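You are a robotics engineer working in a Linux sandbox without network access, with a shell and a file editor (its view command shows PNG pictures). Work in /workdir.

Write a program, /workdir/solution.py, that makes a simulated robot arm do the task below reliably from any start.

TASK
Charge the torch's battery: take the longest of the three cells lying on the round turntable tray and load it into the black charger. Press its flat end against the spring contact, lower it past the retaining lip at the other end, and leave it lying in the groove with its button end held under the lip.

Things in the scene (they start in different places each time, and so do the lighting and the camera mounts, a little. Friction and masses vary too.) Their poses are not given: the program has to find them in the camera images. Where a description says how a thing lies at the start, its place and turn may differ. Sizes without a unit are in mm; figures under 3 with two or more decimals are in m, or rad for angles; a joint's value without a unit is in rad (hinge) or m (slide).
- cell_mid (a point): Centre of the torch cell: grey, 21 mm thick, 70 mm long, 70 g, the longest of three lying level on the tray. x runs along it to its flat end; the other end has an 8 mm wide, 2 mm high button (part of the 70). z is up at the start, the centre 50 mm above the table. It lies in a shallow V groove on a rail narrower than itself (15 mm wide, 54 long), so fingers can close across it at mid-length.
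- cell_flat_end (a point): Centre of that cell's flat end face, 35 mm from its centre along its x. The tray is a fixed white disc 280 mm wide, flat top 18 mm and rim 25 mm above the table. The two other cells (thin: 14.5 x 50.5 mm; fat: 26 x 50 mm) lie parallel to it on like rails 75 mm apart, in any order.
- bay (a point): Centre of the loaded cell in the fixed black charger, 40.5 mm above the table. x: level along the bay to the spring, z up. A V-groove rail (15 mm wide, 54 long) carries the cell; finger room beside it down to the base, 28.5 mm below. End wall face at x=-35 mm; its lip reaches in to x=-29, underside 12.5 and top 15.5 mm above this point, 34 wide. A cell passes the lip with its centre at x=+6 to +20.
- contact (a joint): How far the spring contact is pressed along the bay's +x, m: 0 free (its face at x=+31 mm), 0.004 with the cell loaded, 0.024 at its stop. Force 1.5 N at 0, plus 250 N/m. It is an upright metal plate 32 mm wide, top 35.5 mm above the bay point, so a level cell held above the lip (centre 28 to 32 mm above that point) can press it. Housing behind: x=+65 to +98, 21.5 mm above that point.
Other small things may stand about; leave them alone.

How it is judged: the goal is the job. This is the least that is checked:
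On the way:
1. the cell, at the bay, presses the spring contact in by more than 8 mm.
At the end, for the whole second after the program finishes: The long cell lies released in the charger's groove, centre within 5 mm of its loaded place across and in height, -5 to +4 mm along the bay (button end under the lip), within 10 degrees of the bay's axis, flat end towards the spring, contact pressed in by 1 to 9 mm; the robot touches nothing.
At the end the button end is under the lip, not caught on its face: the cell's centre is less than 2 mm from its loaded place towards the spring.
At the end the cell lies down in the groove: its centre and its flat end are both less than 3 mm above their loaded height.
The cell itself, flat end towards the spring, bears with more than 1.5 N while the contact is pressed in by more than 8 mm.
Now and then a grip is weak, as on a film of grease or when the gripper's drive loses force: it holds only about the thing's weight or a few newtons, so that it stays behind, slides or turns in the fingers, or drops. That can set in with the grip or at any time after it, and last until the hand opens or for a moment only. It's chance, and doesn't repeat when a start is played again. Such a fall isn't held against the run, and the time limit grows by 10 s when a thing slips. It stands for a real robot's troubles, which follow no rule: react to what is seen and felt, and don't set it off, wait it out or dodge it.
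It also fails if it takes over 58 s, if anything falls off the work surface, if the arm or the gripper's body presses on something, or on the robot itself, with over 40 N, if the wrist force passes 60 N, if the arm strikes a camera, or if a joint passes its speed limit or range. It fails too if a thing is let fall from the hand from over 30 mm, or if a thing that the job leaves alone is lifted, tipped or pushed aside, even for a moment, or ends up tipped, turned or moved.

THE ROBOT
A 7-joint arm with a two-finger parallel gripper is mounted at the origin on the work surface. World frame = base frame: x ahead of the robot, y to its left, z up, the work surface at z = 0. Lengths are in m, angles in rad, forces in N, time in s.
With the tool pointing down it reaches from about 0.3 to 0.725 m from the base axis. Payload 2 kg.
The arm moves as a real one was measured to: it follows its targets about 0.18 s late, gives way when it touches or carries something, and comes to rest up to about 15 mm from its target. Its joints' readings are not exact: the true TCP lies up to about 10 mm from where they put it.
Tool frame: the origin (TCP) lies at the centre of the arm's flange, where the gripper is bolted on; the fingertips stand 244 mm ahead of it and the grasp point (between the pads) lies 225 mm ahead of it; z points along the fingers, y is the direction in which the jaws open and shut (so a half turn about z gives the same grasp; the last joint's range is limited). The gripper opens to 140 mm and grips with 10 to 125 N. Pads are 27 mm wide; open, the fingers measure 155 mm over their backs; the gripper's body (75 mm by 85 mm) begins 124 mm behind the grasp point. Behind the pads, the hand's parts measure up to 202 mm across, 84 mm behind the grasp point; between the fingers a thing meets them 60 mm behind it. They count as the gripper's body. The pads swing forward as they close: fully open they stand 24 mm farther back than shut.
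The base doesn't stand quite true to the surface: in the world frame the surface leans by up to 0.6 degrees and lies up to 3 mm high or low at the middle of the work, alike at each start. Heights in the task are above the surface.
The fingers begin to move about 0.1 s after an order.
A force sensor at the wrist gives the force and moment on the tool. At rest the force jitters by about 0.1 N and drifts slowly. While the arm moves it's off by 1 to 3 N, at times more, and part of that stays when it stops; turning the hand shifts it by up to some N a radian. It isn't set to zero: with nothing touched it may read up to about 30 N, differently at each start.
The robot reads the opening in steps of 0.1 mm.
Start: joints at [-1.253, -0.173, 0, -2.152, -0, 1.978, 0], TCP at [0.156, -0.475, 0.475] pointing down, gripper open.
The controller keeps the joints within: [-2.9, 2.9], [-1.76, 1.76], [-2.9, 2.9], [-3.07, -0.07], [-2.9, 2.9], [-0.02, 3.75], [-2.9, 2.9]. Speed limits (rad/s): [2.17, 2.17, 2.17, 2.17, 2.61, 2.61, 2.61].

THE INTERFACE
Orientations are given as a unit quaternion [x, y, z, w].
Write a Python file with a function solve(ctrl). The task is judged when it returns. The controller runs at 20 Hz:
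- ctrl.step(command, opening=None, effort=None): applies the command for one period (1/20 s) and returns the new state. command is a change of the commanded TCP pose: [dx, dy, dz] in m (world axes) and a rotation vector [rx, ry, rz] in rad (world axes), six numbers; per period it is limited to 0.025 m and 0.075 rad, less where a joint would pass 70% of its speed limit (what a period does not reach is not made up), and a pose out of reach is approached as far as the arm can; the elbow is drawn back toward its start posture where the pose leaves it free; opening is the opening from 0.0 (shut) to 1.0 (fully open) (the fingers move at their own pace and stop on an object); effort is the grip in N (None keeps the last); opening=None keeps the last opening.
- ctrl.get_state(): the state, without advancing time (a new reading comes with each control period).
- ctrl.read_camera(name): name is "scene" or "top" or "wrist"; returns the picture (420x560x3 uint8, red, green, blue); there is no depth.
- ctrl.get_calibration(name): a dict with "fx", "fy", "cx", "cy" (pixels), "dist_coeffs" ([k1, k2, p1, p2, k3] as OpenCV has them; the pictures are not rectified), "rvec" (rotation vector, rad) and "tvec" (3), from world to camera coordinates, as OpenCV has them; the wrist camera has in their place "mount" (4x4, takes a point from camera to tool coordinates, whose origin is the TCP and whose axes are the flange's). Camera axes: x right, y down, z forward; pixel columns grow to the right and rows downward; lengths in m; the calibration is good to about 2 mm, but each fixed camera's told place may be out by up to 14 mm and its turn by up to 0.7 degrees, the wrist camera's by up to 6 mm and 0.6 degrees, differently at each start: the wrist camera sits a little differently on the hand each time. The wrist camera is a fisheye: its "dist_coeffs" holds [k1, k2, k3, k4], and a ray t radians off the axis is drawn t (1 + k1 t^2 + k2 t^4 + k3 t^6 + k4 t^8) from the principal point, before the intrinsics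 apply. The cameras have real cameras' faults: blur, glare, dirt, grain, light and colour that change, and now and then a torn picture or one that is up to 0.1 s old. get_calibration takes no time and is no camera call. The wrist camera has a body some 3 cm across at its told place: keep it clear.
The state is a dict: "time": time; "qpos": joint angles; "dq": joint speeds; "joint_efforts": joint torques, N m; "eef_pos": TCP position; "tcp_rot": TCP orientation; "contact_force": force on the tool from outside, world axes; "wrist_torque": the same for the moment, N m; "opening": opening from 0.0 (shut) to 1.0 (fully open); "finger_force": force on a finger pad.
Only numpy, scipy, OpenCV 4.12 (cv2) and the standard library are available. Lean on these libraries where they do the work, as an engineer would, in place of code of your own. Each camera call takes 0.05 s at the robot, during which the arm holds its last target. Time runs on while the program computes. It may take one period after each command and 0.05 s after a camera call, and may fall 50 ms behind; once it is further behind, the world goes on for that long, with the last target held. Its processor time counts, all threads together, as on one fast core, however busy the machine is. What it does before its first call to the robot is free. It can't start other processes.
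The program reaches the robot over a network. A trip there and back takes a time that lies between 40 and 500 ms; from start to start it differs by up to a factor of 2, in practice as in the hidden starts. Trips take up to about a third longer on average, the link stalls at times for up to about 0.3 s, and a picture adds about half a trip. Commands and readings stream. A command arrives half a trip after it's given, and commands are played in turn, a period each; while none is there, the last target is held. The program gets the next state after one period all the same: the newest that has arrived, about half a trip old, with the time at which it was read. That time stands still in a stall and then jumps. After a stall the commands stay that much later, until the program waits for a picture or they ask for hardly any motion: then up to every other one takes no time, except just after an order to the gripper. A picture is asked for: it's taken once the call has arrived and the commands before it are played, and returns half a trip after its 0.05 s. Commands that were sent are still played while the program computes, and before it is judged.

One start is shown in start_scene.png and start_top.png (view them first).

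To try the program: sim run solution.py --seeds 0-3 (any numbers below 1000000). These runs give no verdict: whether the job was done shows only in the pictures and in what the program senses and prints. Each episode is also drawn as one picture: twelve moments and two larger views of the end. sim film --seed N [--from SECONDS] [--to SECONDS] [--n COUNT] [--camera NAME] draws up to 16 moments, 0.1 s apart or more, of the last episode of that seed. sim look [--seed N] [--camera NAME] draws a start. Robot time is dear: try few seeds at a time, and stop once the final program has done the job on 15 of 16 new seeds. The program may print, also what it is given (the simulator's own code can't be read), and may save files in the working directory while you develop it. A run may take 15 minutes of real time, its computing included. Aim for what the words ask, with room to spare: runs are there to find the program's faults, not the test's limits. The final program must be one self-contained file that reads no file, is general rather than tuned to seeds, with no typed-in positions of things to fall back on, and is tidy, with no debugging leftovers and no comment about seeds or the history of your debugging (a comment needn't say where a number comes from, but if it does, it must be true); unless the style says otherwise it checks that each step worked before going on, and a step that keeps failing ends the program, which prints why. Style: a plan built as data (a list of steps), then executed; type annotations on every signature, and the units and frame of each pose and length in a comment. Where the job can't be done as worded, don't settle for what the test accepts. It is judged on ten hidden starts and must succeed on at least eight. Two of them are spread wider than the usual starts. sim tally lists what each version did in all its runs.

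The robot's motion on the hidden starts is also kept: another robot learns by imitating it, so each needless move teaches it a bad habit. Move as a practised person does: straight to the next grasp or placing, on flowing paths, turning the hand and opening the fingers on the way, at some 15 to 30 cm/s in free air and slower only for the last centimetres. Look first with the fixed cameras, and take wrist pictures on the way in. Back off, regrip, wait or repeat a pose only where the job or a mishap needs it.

View /workdir/start_scene.png

View /workdir/start_top.png

```bash
cd /workdir; ls -la; sim --help; sim run --help; sim look --help; sim film --help; nproc; python3 --version
```

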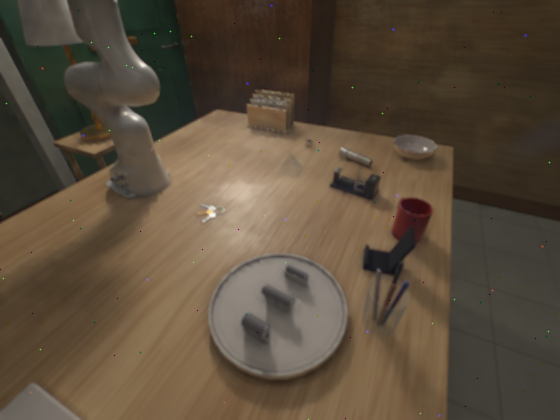

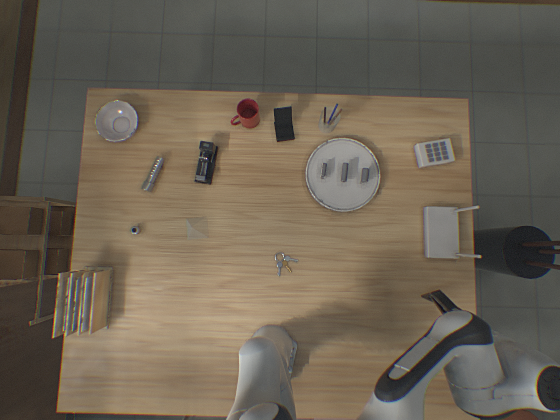

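```text
total 540
drwxr-xr-x  3 agent agent   4096 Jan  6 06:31 .
drwxr-xr-x 23 root  root    4096 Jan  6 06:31 ..
drwxr-xr-x  2 agent agent   4096 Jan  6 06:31 pics
-rw-r--r--  1 agent agent 213830 Jan  1  1970 start_scene.png
-rw-r--r--  1 agent agent 322713 Jan  1  1970 start_top.png
usage: sim [-h] {run,look,film,tally} ...

positional arguments:
  {run,look,film,tally}

options:
  -h, --help            show this help message and exit
usage: sim run [-h] [--seeds SEEDS] [--film] program

positional arguments:
  program

options:
  -h, --help     show this help message and exit
  --seeds SEEDS
  --film
usage: sim look [-h] [--seed SEED] [--camera CAMERA]

options:
  -h, --help       show this help message and exit
  --seed SEED
  --camera CAMERA
usage: sim film [-h] [--seed SEED] [--from START] [--to STOP] [--n N]
                [--camera CAMERA]

options:
  -h, --help       show this help message and exit
  --seed SEED
  --from START
  --to STOP
  --n N
  --camera CAMERA
4
Python 3.13.15
```

```bash
cd /workdir; for s in 1 2 3; do sim look --seed $s --camera top; done; sim look --seed 1 --camera wrist; sim look --seed 2; ls -la pics; sim tally; python3 -c "import cv2,scipy,numpy;print(cv2.__version__,scipy.__version__,numpy.__version__)"; pip list 2>/dev/null
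```

```text
picture: /workdir/pics/look_1.png
picture: /workdir/pics/look_2.png
picture: /workdir/pics/look_3.png
picture: /workdir/pics/look_4.png
picture: /workdir/pics/look_5.png
total 1580
drwxr-xr-x 2 agent agent   4096 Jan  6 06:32 .
drwxr-xr-x 3 agent agent   4096 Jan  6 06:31 ..
-rw-r--r-- 1 agent agent 328798 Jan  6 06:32 look_1.png
-rw-r--r-- 1 agent agent 465823 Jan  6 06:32 look_2.png
-rw-r--r-- 1 agent agent 353787 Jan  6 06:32 look_3.png
-rw-r--r-- 1 agent agent 218128 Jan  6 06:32 look_4.png
-rw-r--r-- 1 agent agent 231775 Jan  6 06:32 look_5.png
no runs yet
4.12.0 1.16.1 2.3.5
```

View /workdir/pics/look_1.png

View /workdir/pics/look_2.png

View /workdir/pics/look_3.png

View /workdir/pics/look_4.png

View /workdir/pics/look_5.png

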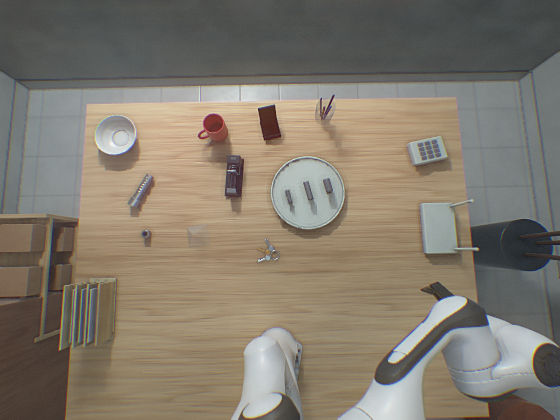

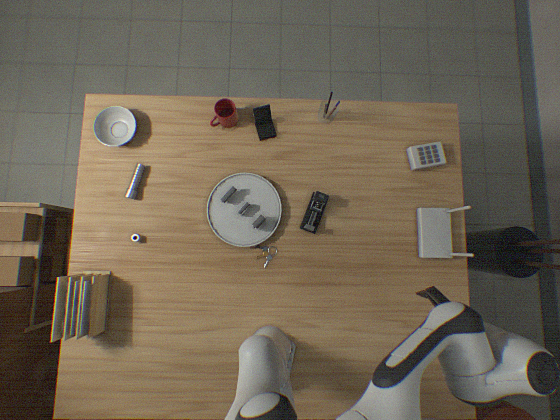

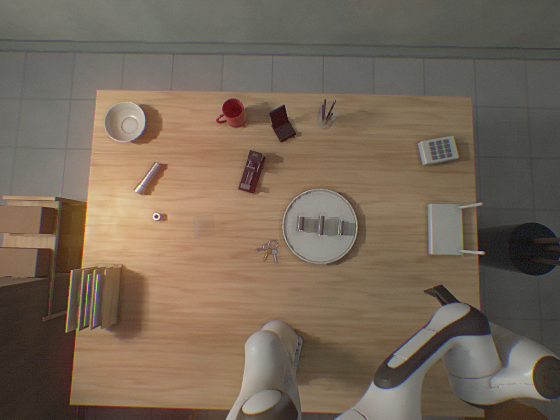

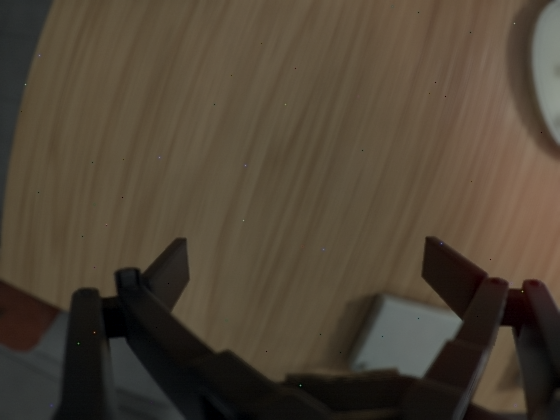

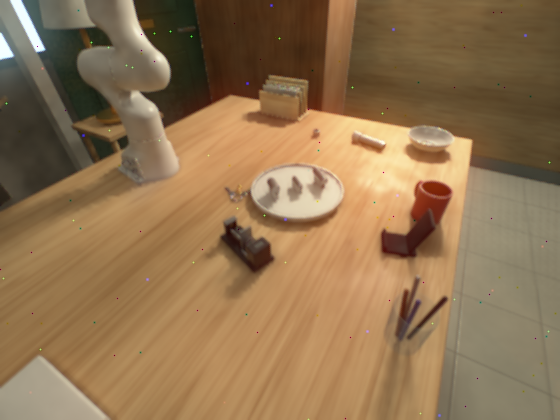

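```bash
cd /workdir; mkdir -p data dev; cat > dev/probe0.py <<'E'
import numpy as np, cv2, pickle, time, os
def solve(ctrl):
    d={}
    for n in ("scene","top","wrist"):
        d['cal_'+n]=ctrl.get_calibration(n); print(n,d['cal_'+n])
    s=ctrl.get_state(); print(s)
    d['s']=s
    for n in ("top","scene","top","scene","wrist"):
        d.setdefault(n,[]).append(ctrl.read_camera(n)); print(n,ctrl.get_state()['time'])
    for i in range(5): print(ctrl.step(np.zeros(6))['time'])
    print(os.getcwd())
    pickle.dump(d,open('/workdir/data/p0_%d.pkl'%int(time.time()*1000),'wb'))
E
sim run dev/probe0.py --seeds 0; ls data
```

```text
seed 0: ran (3.06 s)
  peaks (forces smoothed over 0.04 s; joint_speed as a share of its limit): {'wrist_N': 0.1, 'joint_speed': 0.0}
  printed:
    scene {'fx': 286.9611111111111, 'fy': 286.9611111111111, 'cx': 279.5, 'cy': 209.5, 'dist_coeffs': array([-0.0058,  0.0002,  0.    ,  0.    ,  0.    ]), 'rvec': array([ 2.19538287,  0.56642136, -0.26956695]), 'tvec': array([-0.42853787, -0.11904264,  1.01809392])}
    top {'fx': 320.55625000000003, 'fy': 320.6525, 'cx': 281.67, 'cy': 203.83875, 'dist_coeffs': array([-0.0326 ,  0.03686, -0.00016, -0.00024, -0.01284]), 'rvec': array([ 2.14070179, -2.1694873 ,  0.12915818]), 'tvec': array([-0.03014675,  0.52453283,  1.14057292])}
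    wrist {'fx': 366.8875, 'fy': 366.625, 'cx': 279.5, 'cy': 209.5, 'dist_coeffs': array([-0.012,  0.   ,  0.   ,  0.   ]), 'mount': array([[-4.83460267e-04,  9.78174896e-01,  2.07782671e-01,
            -6.88014676e-02],
           [-9.99999677e-01, -6.06369090e-04,  5.27834731e-04,
             2.11134328e-02],
           [ 6.42307672e-04, -2.07782349e-01,  9.78174873e-01,
             1.86701044e-02],
           [ 0.00000000e+00,  0.00000000e+00,  0.00000000e+00,
             1.00000000e+00]])}
    {'time': 0.0, 'qpos': array([-1.25301171e+00, -1.74372568e-01,  4.33413460e-05, -2.15074427e+00,
            3.35149371e-08,  1.97806212e+00,  2.22809086e-05]), 'dq': array([-1.83955031e-03, -4.46701808e-04, -1.64047645e-03,  1.33348637e-04,
            1.05694978e-03,  2.85104993e-03,  6.61808776e-06]), 'joint_efforts': array([ 1.75929856e-02, -2.50431076e+01, -1.41618900e-01,  2.36963801e+01,
            6.64005411e-01,  2.52059859e+00,  1.37977975e-01]), 'eef_pos': array([ 0.15625432, -0.47496281,  0.47600488]), 'tcp_rot': array([ 8.10086820e-01, -5.86309329e-01,  6.82510150e-04,  4.98573090e-04]), 'contact_force': array([  5.76913935,  11.1547955 , -18.68852455]), 'wrist_torque': array([ 0.35878803, -0.00483363,  0.1065851 ]), 'finger_force': 0.0, 'opening': 1.0}
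    top 0.2083
    scene 0.5
    top 0.7667
    scene 1.0583
    wrist 1.35
    1.3917
    1.45
    1.5
    1.55
    1.6
    /workdir
seed 0 drawn, picture: /workdir/pics/film_1_0.png
1 run
p0_1799217168636.pkl
```

```bash
cd /workdir; mkdir -p looks; time (for s in $(seq 0 39); do for c in top scene; do p=$(sim look --seed $s --camera $c | awk '{print $2}'); mv $p looks/${c}_$s.png; done; done); python3 -c "
import cv2,numpy as np
for k in range(2):
  ims=[cv2.resize(cv2.imread(f'looks/top_{s}.png')[100:280,170:400],None,fx=1.7,fy=1.7,interpolation=cv2.INTER_CUBIC) for s in range(20*k,20*k+20)]
  cv2.imwrite(f'pics/m{k}.png',np.vstack([np.hstack(ims[i*5:i*5+5]) for i in range(4)]))
"; sim tally
```

View /workdir/pics/m0.png

View /workdir/pics/m1.png

```text
version 1, dev/probe0.py: 1 runs, on seeds 0; peak wrist force 0 N, highest fall 0 mm, largest shift of a thing to be left alone 0 mm
The program as it stands hasn't run.

real	2m46.380s
user	0m2.756s
sys	0m0.719s
```

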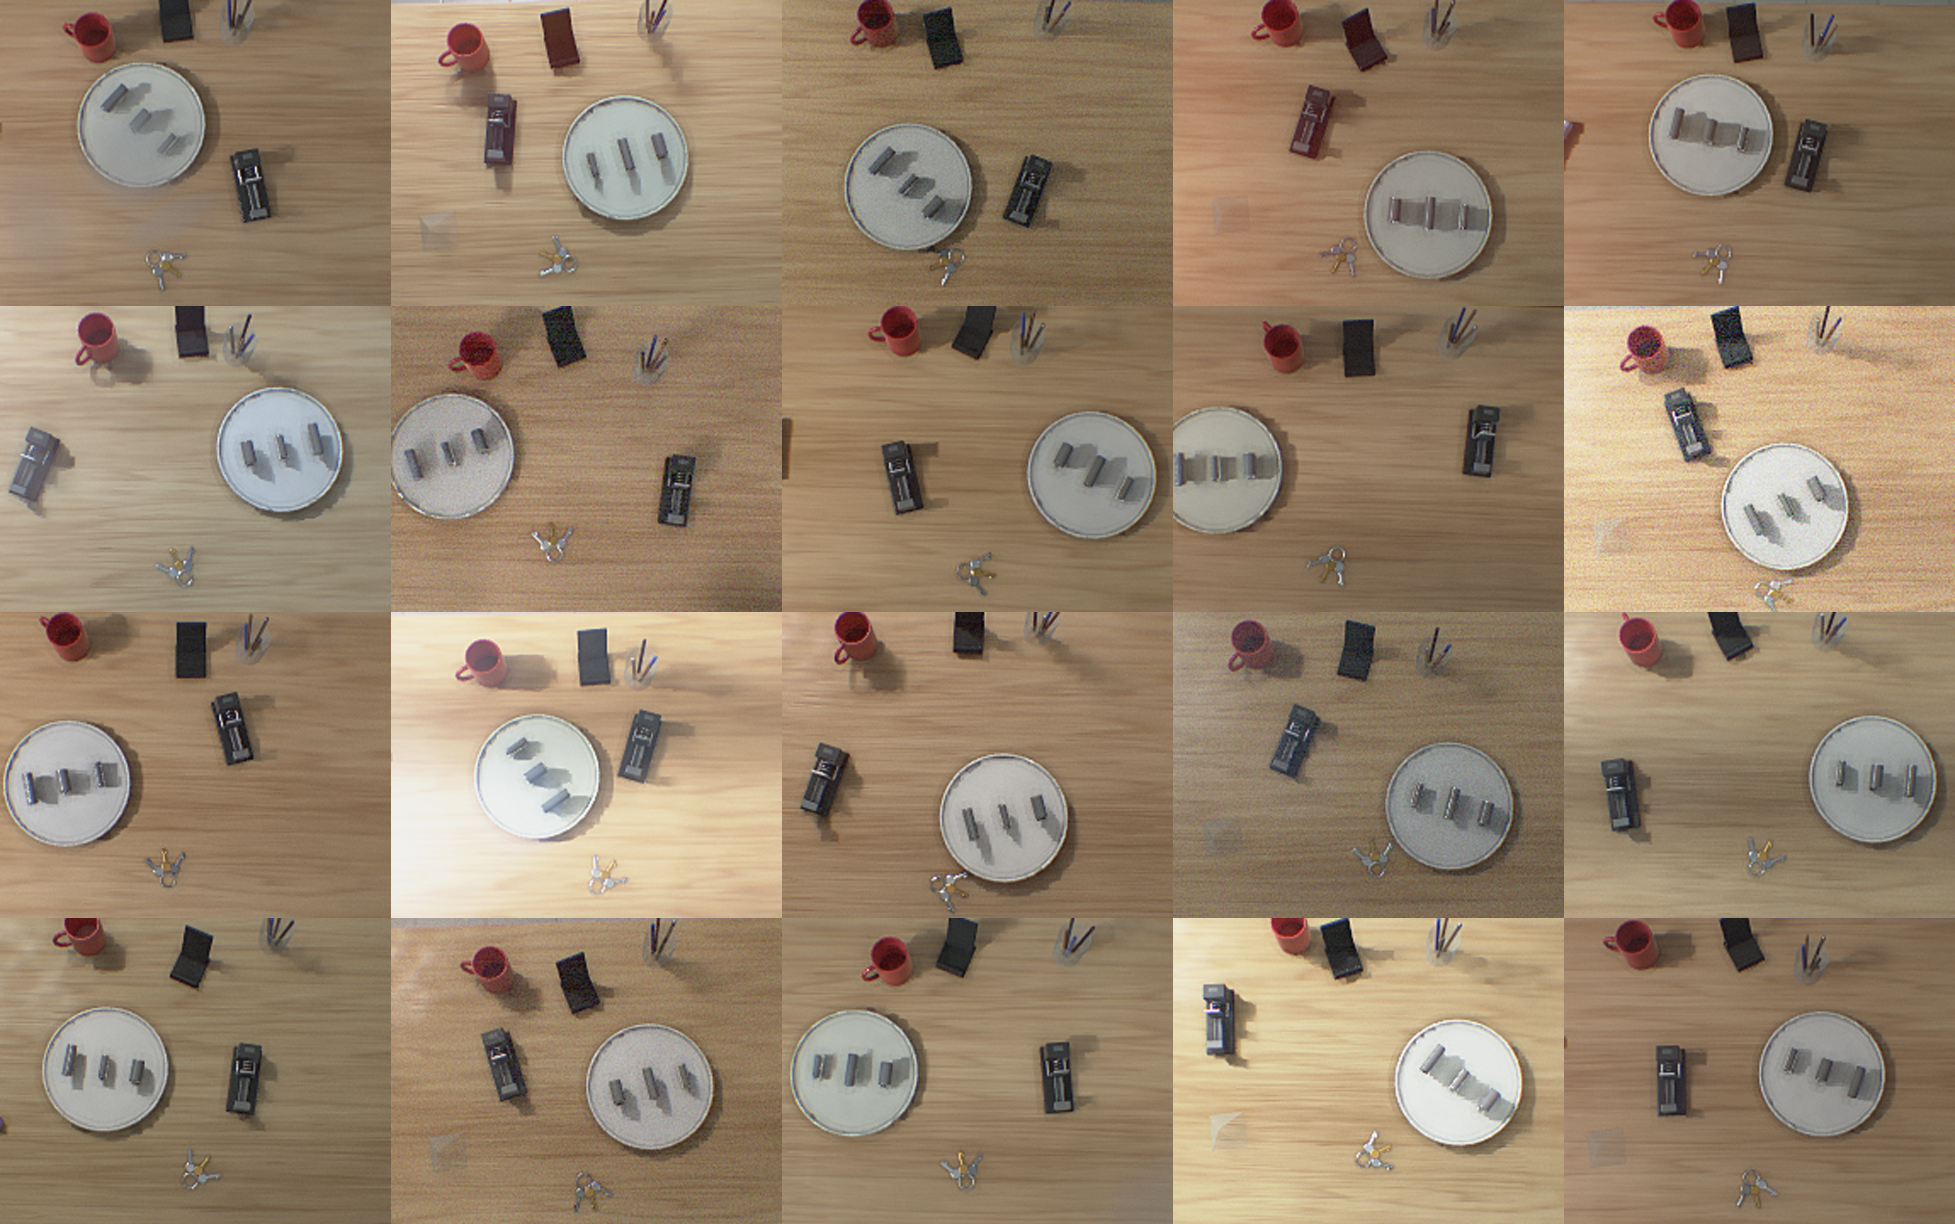

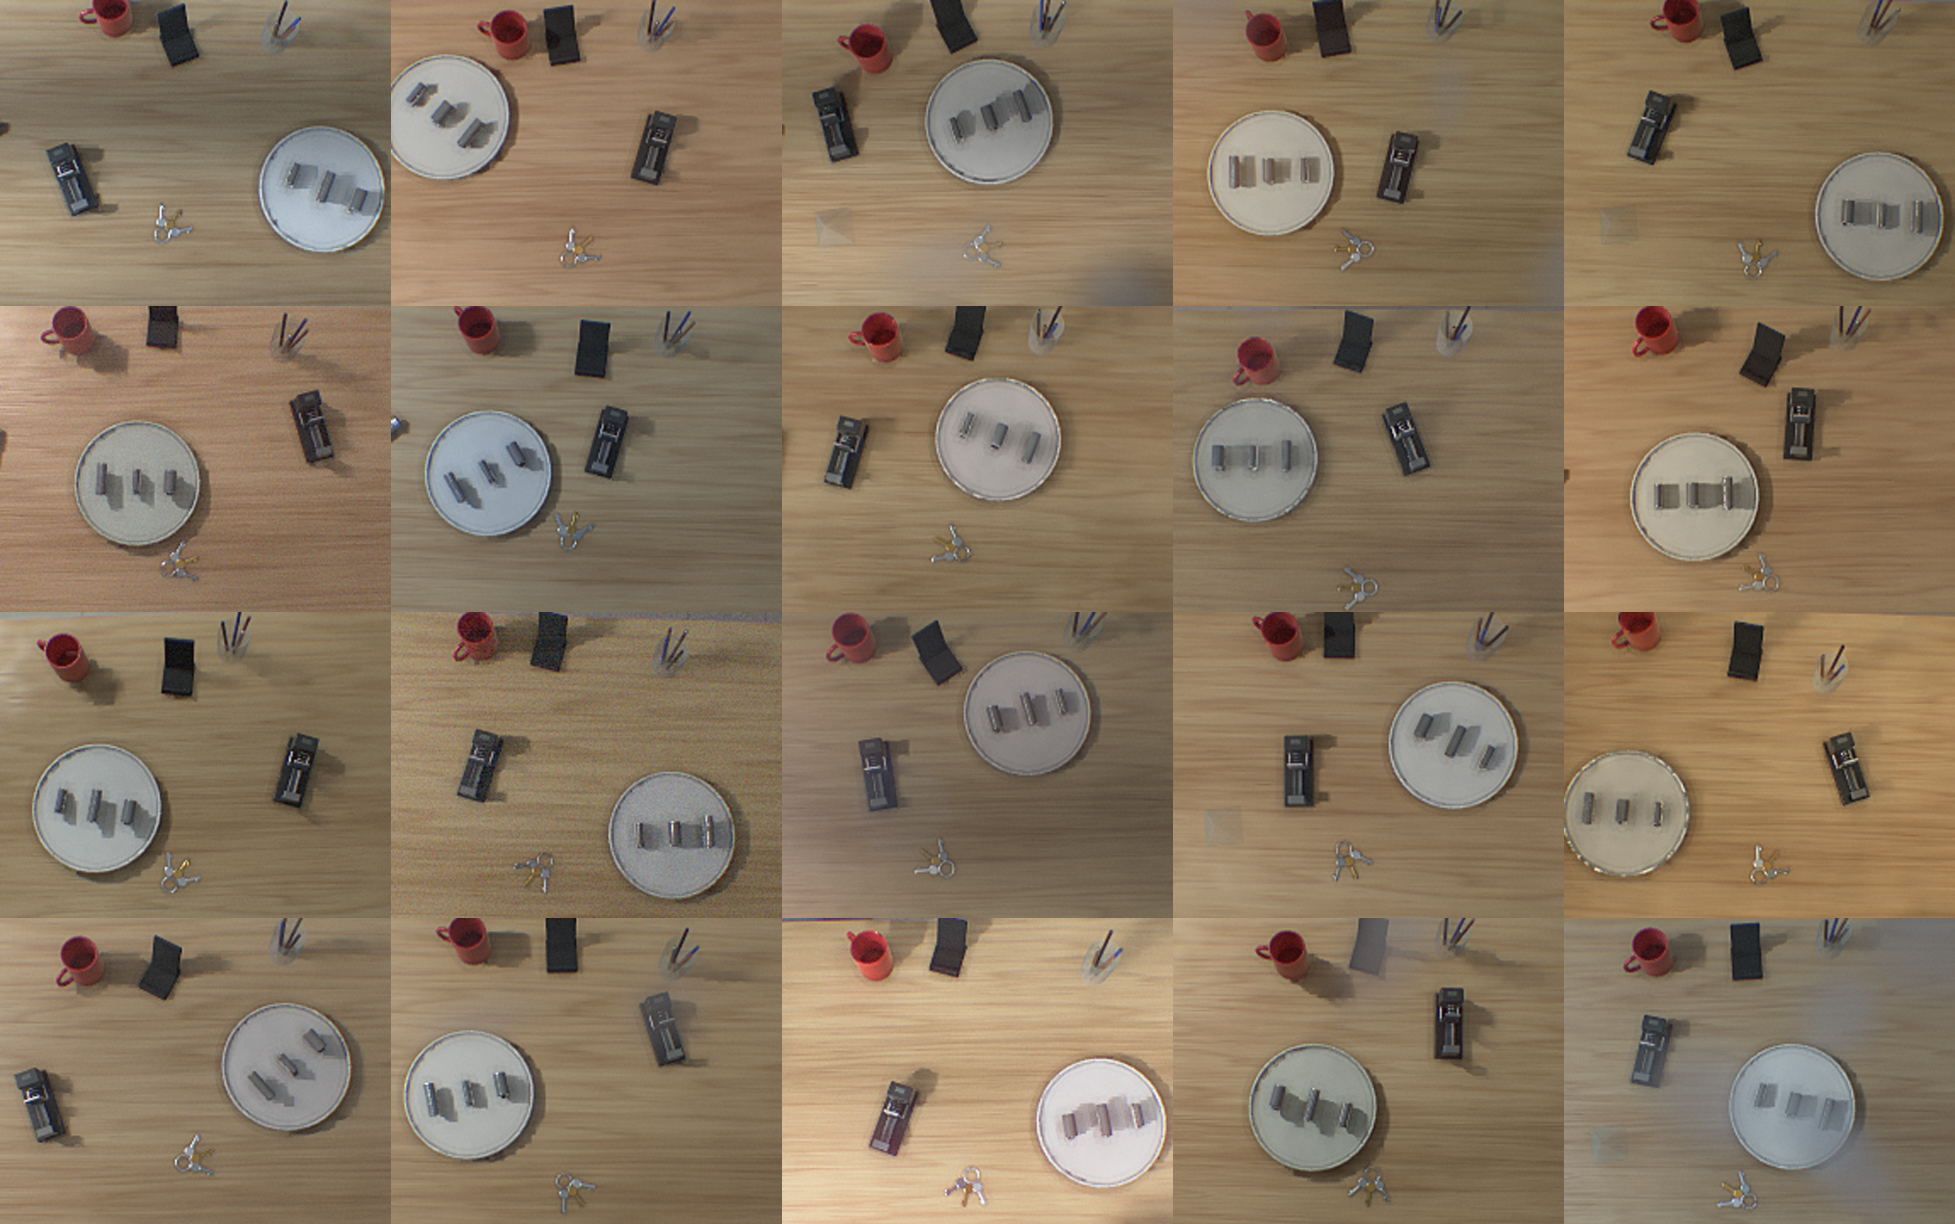

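```bash
cd /workdir; cat > dev/rect.py <<'E'
import numpy as np, cv2, pickle, glob
d=pickle.load(open(sorted(glob.glob('data/p0_*'))[0],'rb'))
def rect(img,c,z,res=0.002):
    xs=np.arange(0.9,0.15,-res); ys=np.arange(0.6,-0.6,-res)
    X,Y=np.meshgrid(xs,ys,indexing='ij')
    P=np.stack([X,Y,np.full_like(X,z)],-1).reshape(-1,3)
    K=np.array([[c['fx'],0,c['cx']],[0,c['fy'],c['cy']],[0,0,1]])
    uv=cv2.projectPoints(P,c['rvec'],c['tvec'],K,c['dist_coeffs'])[0].reshape(X.shape+(2,)).astype(np.float32)
    return cv2.remap(img,uv[...,0],uv[...,1],cv2.INTER_CUBIC)
a=rect(d['top'][0],d['cal_top'],0.03,0.001); 
cv2.imwrite('pics/r.png',a[...,::-1])
for n in('top','scene'):
    c=d['cal_'+n];R=cv2.Rodrigues(c['rvec'])[0];print(n,-R.T@c['tvec'])
E
python3 dev/rect.py
```

View /workdir/pics/r.png

```text
top [ 0.37868303 -0.04148045  1.19659042]
scene [ 0.79362398 -0.54987184  0.54966628]
```

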